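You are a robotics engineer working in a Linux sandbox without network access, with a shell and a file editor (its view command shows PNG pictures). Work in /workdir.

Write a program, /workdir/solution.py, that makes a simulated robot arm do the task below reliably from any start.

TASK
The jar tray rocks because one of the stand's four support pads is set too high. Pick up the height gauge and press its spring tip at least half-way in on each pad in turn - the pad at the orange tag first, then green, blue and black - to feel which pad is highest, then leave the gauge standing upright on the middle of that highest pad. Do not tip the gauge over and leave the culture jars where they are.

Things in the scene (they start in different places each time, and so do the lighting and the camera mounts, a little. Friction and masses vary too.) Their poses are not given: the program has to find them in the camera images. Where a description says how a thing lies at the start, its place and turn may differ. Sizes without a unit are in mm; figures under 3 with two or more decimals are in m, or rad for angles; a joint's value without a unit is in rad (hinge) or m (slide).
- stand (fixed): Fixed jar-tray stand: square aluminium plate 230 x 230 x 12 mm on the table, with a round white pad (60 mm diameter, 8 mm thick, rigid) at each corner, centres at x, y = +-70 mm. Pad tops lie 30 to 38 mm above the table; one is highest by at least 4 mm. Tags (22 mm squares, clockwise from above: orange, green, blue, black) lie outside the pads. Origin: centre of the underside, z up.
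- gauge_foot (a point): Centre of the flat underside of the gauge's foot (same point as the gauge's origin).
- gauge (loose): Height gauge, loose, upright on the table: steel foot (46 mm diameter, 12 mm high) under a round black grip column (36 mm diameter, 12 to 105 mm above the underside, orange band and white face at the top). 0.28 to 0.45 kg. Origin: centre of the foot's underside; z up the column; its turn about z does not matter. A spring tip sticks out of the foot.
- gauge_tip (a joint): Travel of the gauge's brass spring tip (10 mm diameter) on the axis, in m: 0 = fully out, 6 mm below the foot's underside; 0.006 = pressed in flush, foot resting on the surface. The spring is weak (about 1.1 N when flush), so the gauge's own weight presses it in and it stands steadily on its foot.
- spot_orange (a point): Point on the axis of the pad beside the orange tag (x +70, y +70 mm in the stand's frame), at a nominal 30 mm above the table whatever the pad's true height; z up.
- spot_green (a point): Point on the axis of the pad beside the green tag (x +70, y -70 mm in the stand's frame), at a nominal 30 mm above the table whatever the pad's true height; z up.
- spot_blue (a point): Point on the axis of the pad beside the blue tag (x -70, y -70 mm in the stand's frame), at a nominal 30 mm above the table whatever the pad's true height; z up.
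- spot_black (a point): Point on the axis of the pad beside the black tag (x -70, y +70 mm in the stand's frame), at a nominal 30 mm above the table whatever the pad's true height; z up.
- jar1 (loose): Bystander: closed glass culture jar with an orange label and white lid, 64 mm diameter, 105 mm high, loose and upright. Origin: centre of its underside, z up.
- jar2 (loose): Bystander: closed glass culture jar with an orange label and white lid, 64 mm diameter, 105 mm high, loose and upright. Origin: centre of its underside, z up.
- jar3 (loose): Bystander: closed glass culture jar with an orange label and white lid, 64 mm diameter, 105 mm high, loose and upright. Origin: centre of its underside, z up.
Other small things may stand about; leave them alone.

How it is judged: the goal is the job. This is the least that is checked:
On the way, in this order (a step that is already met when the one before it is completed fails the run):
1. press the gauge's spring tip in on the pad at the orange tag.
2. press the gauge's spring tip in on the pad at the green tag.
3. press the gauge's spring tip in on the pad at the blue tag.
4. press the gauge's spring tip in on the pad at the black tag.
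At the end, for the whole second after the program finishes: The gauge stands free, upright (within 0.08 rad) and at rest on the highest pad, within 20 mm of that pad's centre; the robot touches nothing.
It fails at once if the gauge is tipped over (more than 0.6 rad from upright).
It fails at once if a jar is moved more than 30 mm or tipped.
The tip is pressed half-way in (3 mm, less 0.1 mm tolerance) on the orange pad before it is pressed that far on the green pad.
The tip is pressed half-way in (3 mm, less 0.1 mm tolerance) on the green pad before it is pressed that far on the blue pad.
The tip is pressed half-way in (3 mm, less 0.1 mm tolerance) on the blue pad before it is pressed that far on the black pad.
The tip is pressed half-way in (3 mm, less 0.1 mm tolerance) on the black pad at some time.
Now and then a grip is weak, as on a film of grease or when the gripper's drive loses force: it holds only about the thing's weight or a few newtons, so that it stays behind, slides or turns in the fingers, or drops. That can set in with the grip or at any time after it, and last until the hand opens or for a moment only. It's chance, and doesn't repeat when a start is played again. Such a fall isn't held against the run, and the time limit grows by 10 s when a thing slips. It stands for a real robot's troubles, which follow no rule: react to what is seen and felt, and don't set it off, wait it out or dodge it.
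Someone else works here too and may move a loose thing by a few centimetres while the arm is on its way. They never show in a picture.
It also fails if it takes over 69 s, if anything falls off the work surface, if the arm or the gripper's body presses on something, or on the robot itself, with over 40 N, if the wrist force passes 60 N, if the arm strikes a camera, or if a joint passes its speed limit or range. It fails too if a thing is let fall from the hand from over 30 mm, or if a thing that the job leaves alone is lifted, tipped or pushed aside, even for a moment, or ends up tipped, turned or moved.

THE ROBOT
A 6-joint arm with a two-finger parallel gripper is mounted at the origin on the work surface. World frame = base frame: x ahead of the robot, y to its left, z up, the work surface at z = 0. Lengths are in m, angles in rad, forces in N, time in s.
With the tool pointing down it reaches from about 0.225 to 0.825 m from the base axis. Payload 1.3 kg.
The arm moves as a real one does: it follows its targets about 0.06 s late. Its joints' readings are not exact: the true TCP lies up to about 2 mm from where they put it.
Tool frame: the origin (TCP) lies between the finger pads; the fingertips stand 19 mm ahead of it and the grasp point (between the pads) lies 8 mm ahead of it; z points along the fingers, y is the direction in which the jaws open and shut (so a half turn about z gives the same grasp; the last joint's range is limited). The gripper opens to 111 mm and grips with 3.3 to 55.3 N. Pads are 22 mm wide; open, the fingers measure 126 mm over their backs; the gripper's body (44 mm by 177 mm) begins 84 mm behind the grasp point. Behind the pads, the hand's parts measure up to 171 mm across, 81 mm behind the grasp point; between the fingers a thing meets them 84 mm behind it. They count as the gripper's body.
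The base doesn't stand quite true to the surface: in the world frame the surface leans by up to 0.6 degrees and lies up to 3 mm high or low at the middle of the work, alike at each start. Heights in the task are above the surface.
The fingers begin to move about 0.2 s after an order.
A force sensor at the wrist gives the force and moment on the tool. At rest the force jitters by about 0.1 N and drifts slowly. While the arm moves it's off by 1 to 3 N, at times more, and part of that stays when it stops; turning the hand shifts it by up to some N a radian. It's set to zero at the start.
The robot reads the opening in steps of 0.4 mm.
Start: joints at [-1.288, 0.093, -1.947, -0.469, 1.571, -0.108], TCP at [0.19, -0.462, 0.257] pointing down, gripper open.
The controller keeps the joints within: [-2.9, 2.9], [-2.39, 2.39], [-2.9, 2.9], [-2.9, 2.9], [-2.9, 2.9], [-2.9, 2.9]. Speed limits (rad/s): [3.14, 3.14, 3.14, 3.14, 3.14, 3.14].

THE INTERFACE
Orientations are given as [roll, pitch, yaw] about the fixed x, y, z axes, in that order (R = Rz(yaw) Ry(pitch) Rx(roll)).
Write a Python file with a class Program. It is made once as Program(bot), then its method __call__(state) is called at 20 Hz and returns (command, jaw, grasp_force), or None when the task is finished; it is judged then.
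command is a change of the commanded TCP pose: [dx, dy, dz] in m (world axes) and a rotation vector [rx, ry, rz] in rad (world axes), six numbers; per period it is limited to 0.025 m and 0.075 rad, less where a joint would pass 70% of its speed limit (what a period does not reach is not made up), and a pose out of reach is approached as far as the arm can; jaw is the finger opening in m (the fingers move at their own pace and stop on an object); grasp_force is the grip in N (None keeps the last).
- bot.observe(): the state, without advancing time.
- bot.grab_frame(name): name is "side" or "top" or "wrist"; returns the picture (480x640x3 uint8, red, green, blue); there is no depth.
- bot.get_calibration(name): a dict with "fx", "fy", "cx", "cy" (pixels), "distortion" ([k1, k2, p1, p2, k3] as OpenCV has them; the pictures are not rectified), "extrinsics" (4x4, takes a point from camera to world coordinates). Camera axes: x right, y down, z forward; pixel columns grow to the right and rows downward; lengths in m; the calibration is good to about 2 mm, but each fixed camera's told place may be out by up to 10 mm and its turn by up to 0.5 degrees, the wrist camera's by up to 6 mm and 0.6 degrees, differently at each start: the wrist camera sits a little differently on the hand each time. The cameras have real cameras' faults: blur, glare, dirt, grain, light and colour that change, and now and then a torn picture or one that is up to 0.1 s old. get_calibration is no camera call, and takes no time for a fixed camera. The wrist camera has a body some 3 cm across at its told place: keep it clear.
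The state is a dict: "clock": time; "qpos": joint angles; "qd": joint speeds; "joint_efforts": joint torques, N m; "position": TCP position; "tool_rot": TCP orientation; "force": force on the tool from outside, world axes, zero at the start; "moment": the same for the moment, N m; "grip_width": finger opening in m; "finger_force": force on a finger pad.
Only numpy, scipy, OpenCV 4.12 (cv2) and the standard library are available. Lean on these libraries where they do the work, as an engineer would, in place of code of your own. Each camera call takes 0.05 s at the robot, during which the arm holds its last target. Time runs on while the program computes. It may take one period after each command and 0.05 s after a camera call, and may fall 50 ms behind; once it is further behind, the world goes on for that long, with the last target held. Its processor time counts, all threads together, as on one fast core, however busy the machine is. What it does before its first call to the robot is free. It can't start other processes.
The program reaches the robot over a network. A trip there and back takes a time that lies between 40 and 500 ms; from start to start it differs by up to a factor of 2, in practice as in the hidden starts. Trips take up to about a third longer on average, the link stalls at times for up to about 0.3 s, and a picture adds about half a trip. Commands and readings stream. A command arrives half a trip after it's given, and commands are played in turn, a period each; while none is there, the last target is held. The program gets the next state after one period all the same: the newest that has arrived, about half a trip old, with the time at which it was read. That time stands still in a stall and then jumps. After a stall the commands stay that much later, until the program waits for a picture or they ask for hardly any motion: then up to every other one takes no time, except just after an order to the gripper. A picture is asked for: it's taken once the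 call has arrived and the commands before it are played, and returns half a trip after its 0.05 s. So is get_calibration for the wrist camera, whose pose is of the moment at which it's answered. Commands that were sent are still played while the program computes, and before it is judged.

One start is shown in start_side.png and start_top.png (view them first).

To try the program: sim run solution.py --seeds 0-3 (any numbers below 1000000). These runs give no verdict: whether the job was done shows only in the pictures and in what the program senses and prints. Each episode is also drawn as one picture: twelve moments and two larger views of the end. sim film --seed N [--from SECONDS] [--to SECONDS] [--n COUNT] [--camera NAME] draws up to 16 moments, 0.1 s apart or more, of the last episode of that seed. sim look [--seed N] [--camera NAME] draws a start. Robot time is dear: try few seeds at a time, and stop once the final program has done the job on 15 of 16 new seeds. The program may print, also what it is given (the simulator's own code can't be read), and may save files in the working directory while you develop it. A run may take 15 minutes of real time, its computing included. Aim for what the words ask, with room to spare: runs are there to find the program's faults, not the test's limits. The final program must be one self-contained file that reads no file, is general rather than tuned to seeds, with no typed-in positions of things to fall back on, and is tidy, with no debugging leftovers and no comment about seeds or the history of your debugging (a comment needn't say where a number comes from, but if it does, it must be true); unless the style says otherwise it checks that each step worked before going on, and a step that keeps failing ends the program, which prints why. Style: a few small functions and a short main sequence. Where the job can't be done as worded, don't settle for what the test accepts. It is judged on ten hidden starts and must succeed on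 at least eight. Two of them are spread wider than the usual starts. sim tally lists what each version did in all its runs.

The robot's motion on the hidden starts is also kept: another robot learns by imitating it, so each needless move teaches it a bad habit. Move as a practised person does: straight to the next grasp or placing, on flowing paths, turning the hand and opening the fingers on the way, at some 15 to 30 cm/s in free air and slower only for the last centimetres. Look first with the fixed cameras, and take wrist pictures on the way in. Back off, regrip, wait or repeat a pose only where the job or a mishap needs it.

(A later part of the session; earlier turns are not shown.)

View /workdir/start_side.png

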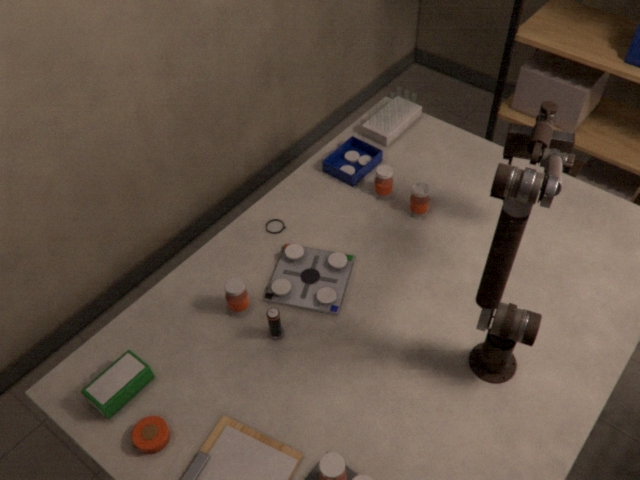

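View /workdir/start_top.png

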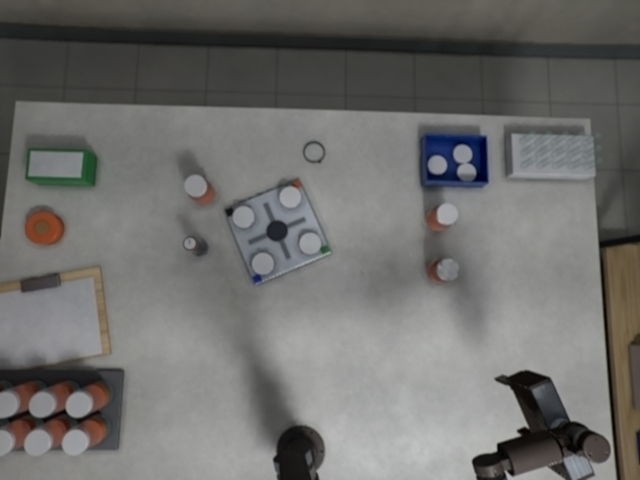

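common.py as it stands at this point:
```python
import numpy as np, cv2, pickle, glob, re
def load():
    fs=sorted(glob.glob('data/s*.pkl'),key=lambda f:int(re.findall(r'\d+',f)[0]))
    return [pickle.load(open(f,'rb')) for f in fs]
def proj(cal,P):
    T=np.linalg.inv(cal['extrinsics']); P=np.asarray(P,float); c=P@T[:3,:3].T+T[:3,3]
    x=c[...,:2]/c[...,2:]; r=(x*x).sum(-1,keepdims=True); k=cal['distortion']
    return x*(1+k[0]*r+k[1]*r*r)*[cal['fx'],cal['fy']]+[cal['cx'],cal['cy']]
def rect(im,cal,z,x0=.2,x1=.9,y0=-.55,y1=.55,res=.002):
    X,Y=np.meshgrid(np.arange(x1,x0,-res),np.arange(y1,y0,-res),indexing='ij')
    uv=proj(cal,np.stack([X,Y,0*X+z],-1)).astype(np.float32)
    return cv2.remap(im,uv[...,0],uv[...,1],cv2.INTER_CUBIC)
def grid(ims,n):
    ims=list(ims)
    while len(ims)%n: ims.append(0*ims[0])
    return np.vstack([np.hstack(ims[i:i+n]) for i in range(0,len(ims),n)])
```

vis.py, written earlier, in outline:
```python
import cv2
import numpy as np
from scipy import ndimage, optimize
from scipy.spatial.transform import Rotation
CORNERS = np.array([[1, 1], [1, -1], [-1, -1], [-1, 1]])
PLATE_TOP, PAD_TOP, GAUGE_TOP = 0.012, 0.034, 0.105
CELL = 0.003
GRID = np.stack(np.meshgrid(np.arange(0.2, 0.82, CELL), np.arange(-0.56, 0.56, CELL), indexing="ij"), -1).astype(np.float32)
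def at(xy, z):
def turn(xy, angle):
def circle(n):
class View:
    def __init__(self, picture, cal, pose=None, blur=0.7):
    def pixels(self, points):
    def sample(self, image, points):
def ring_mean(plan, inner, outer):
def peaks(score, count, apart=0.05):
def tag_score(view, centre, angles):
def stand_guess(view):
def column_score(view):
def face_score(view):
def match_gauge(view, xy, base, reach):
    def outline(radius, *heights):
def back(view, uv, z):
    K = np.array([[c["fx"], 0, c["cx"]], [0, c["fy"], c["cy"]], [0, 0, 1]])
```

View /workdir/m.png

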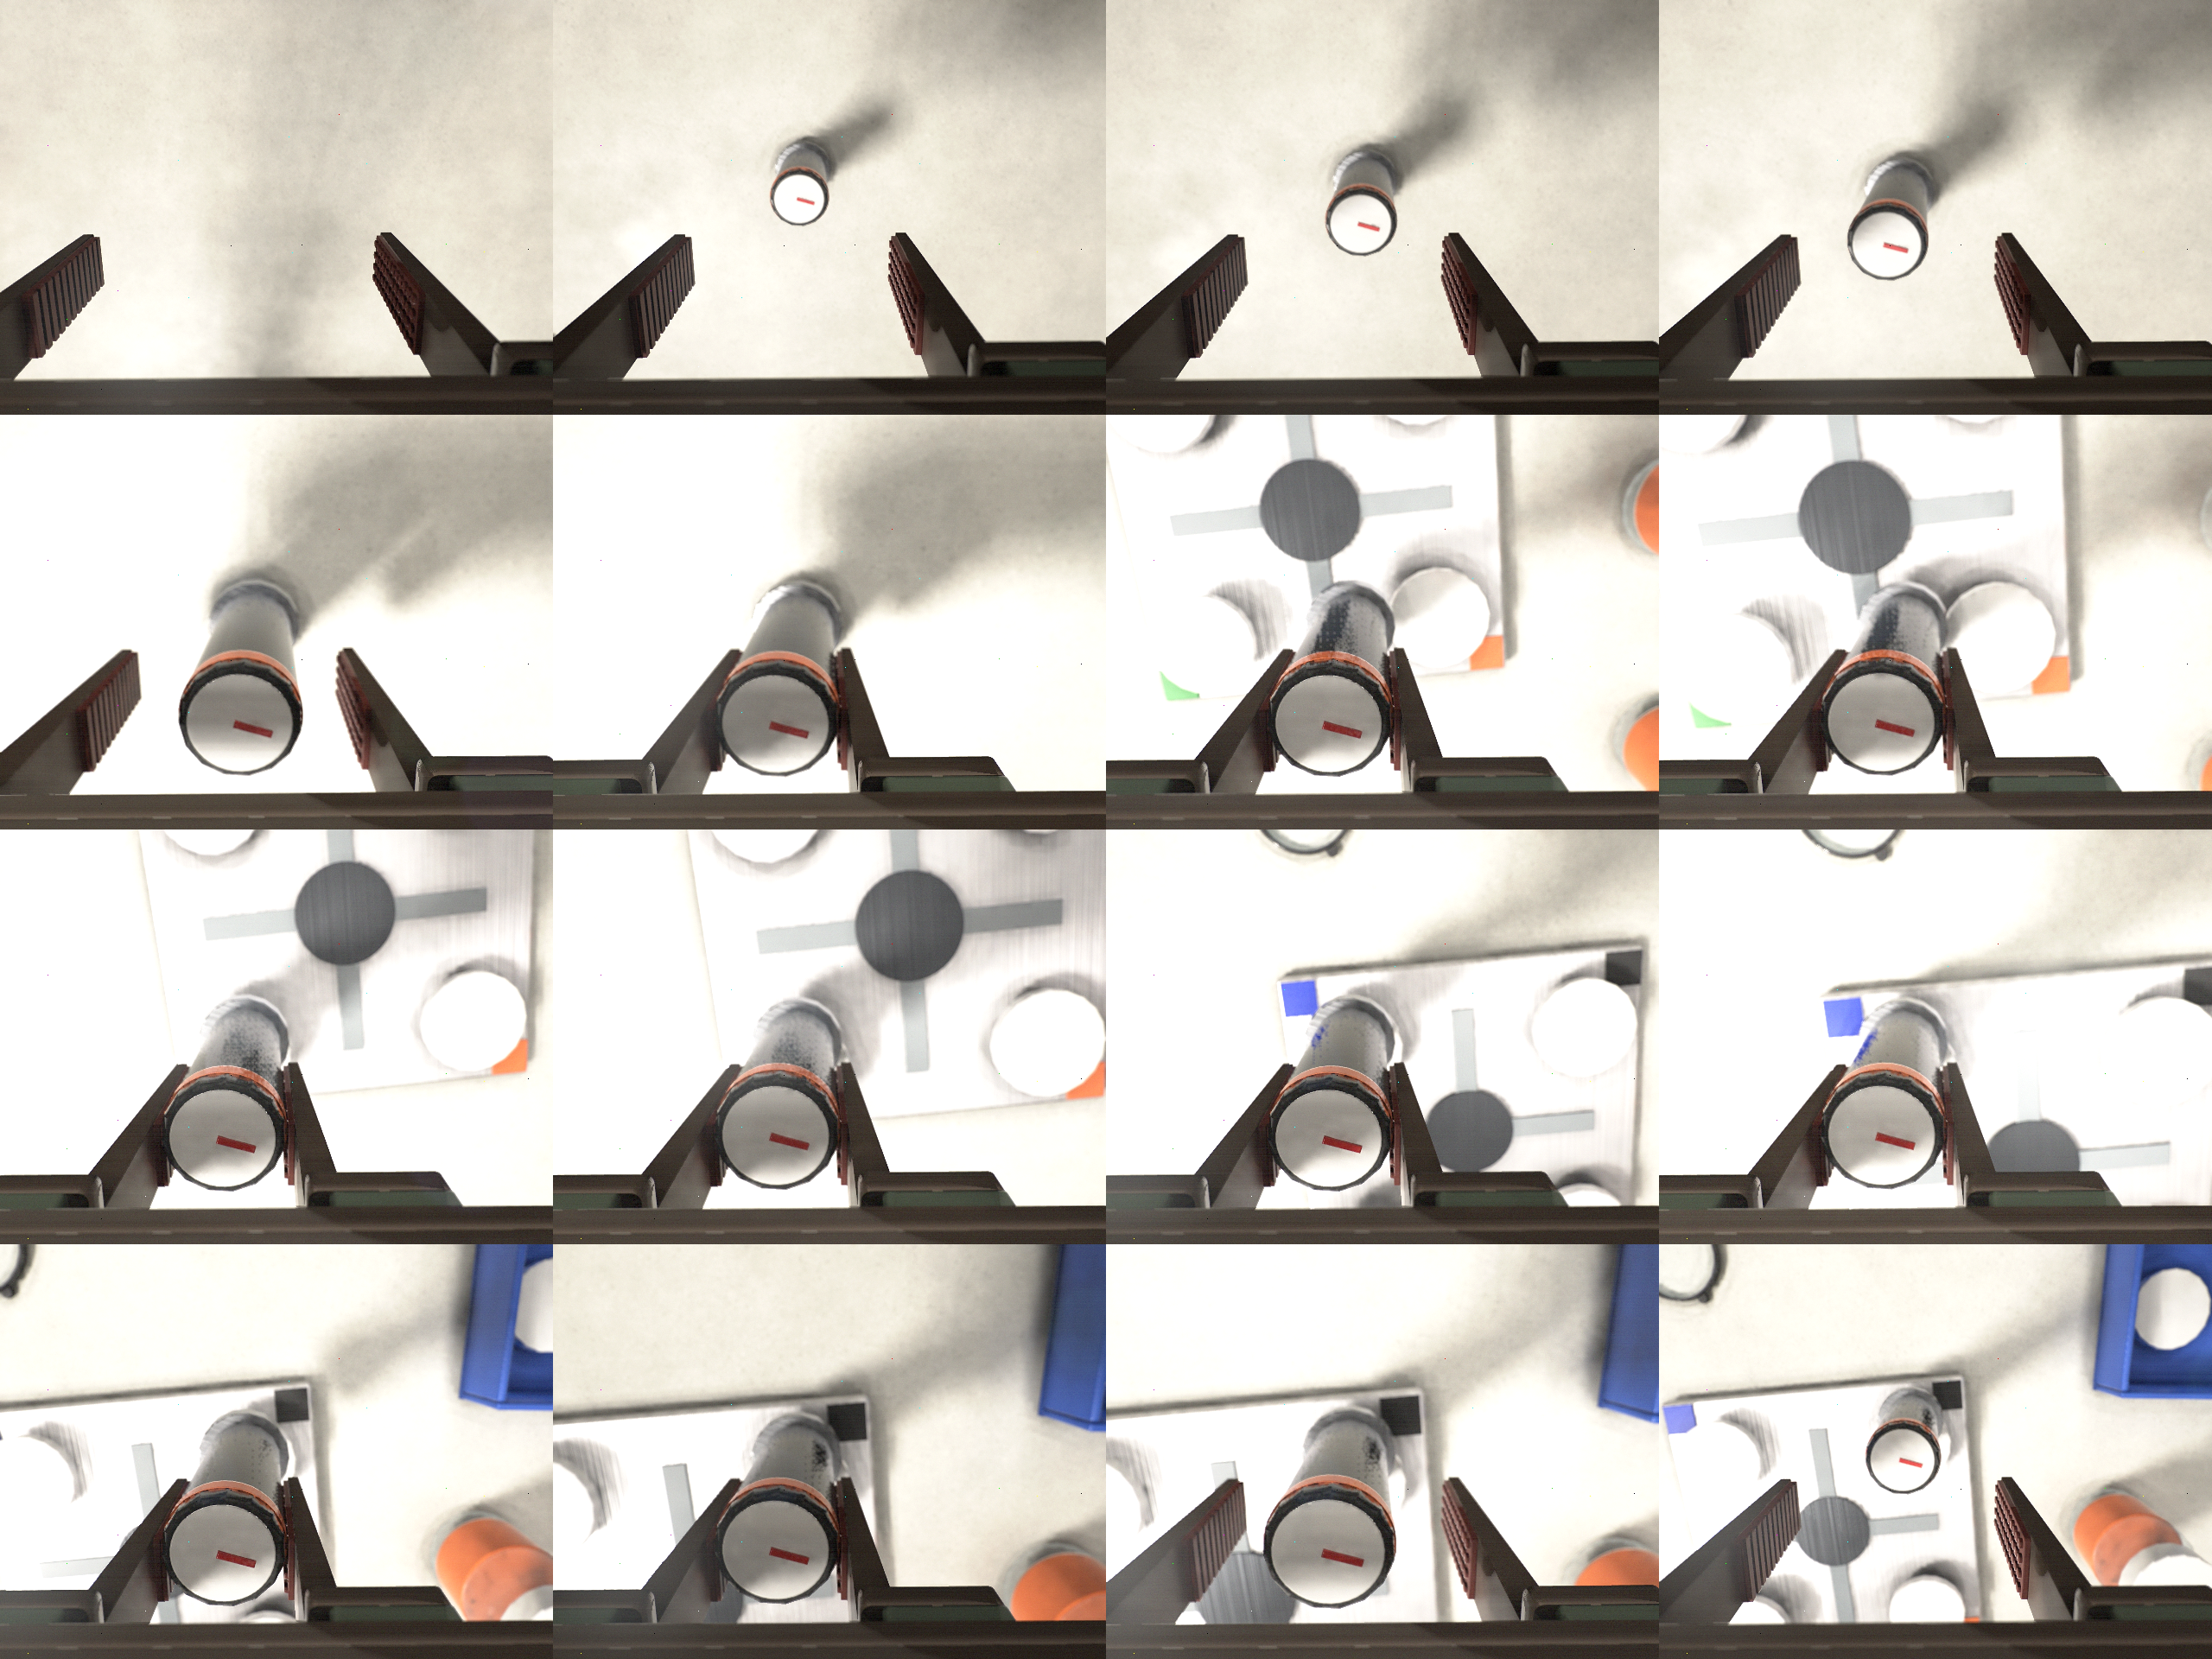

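```bash
cd /workdir; cat >> vis.py <<'E'

def fit_edges(view, points, normals, span, step, fine):
    shift, span = np.zeros(3), np.array(span, float)
    while True:
        axes = [np.arange(-n, n + 1) * step for n in np.ceil(span / step)]
        tries = shift + np.stack(np.meshgrid(*axes), -1).reshape(-1, 3)
        spots, gap = np.float32(tries)[:, None] + np.float32(points), np.float32(normals) * max(0.6 * step, 0.0004)
        rise = view.sample(view.grey, spots + gap) - view.sample(view.grey, spots - gap)
        scores = np.nan_to_num(rise / (abs(rise) + 0.25)).mean(1)
        shift = tries[scores.argmax()]
        if step <= fine: return shift, scores.max()
        step /= 2
        span = (span > 0) * 3 * step
E
cat > t2.py <<'E'
from common import *
from vis import *
import time
np.set_printoptions(precision=4,suppress=True,linewidth=200)
def pose(st):
    T=np.eye(4);T[:3,:3]=Rotation.from_euler('xyz',st['tool_rot']).as_matrix();T[:3,3]=st['position'];return T
L,P=pickle.load(open('ex/e20383.pkl','rb'))
for r in (.0148,.015,.0152):
  for i in (1,2,3,4,5):
    _,im,c,st=P[i]; v=View(im,c); t=time.time()
    print(r,i,fit_edges(v,at([.456,.301]+r*circle(40),.105),at(-circle(40),0),(.02,.02,.01),.002,.0002),time.time()-t)
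for i in range(5,15):
    _,im,c,st=P[i]; v=View(im,c,np.linalg.inv(pose(st))@c['extrinsics'])
    print(i,fit_edges(v,at(.015*circle(40),-.037),at(-circle(40),0),(.01,.01,.01),.002,.0002))
cv2.imwrite('m.png',np.hstack([rect(P[i][1],P[i][2],.012,.47,.77,-.27,.03,.0004) for i in (6,10)])[...,::-1])
D=load(); ims=[]
for d in D[:2]+D[8:10]:
    im,c=d['wrist']; c=dict(c); c['extrinsics']=np.linalg.inv(pose(d['st']))@c['extrinsics']; im=((im/255)**.6*255).astype(np.uint8)
    for y in (-.0556,.0556):
        q=proj(c,[[.011,y,-.019],[.011,y,.019],[-.011,y,.019],[-.011,y,-.019]]); cv2.polylines(im,[np.int32(q)],True,(0,255,0))
    ims.append(cv2.resize(im[230:,:,::-1],None,fx=1.5,fy=1.5))
cv2.imwrite('m2.png',grid(ims,2))
E
python3 t2.py
```

View /workdir/m.png

View /workdir/m2.png

```text
0.0148 1 (array([ 0.0029, -0.0009,  0.0084]), np.float32(0.6798966)) 0.013062000274658203
0.0148 2 (array([ 0.0029, -0.0014,  0.0066]), np.float32(0.7113384)) 0.010063886642456055
0.0148 3 (array([ 0.0019, -0.0003,  0.0054]), np.float32(0.710032)) 0.010518312454223633
0.0148 4 (array([ 0.0025, -0.0024,  0.0026]), np.float32(0.7781595)) 0.010501623153686523
0.0148 5 (array([0.0018, 0.0027, 0.0027]), np.float32(0.7565519)) 0.01045680046081543
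0.015 1 (array([ 0.0016, -0.0006,  0.0036]), np.float32(0.67027736)) 0.00965261459350586
0.015 2 (array([ 0.0019, -0.0013,  0.0036]), np.float32(0.70959836)) 0.010288000106811523
0.015 3 (array([0.001, 0.   , 0.003]), np.float32(0.7079977)) 0.009773969650268555
0.015 4 (array([ 0.002 , -0.0024,  0.0016]), np.float32(0.7789566)) 0.010765314102172852
0.015 5 (array([0.0009, 0.003 , 0.0013]), np.float32(0.75460756)) 0.009790182113647461
0.0152 1 (array([ 0.0009, -0.0005,  0.0006]), np.float32(0.6695328)) 0.010994672775268555
0.0152 2 (array([ 0.0013, -0.0013,  0.0018]), np.float32(0.70687264)) 0.009904861450195312
0.0152 3 (array([0.0001, 0.0003, 0.0008]), np.float32(0.7062128)) 0.010993480682373047
0.0152 4 (array([ 0.0011, -0.0023,  0.0001]), np.float32(0.77781093)) 0.00995945930480957
0.0152 5 (array([ 0.0001,  0.0031, -0.0001]), np.float32(0.75410414)) 0.010832071304321289
5 (array([ 0.0039,  0.0016, -0.0014]), np.float32(0.75515664))
6 (array([ 0.0036,  0.0015, -0.0009]), np.float32(0.80295336))
7 (array([ 0.0045,  0.0015, -0.0016]), np.float32(0.79348475))
8 (array([ 0.0036,  0.0015, -0.0009]), np.float32(0.7921357))
9 (array([ 0.0051,  0.0018, -0.002 ]), np.float32(0.77094215))
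10 (array([ 0.0036,  0.0015, -0.0009]), np.float32(0.801884))
11 (array([ 0.0053,  0.0018, -0.0021]), np.float32(0.78372955))
12 (array([ 0.0037,  0.0016, -0.0011]), np.float32(0.8081714))
13 (array([ 0.005 ,  0.0016, -0.0016]), np.float32(0.78897333))
14 (array([ 0.0079,  0.0023, -0.0077]), np.float32(0.8004896))
```

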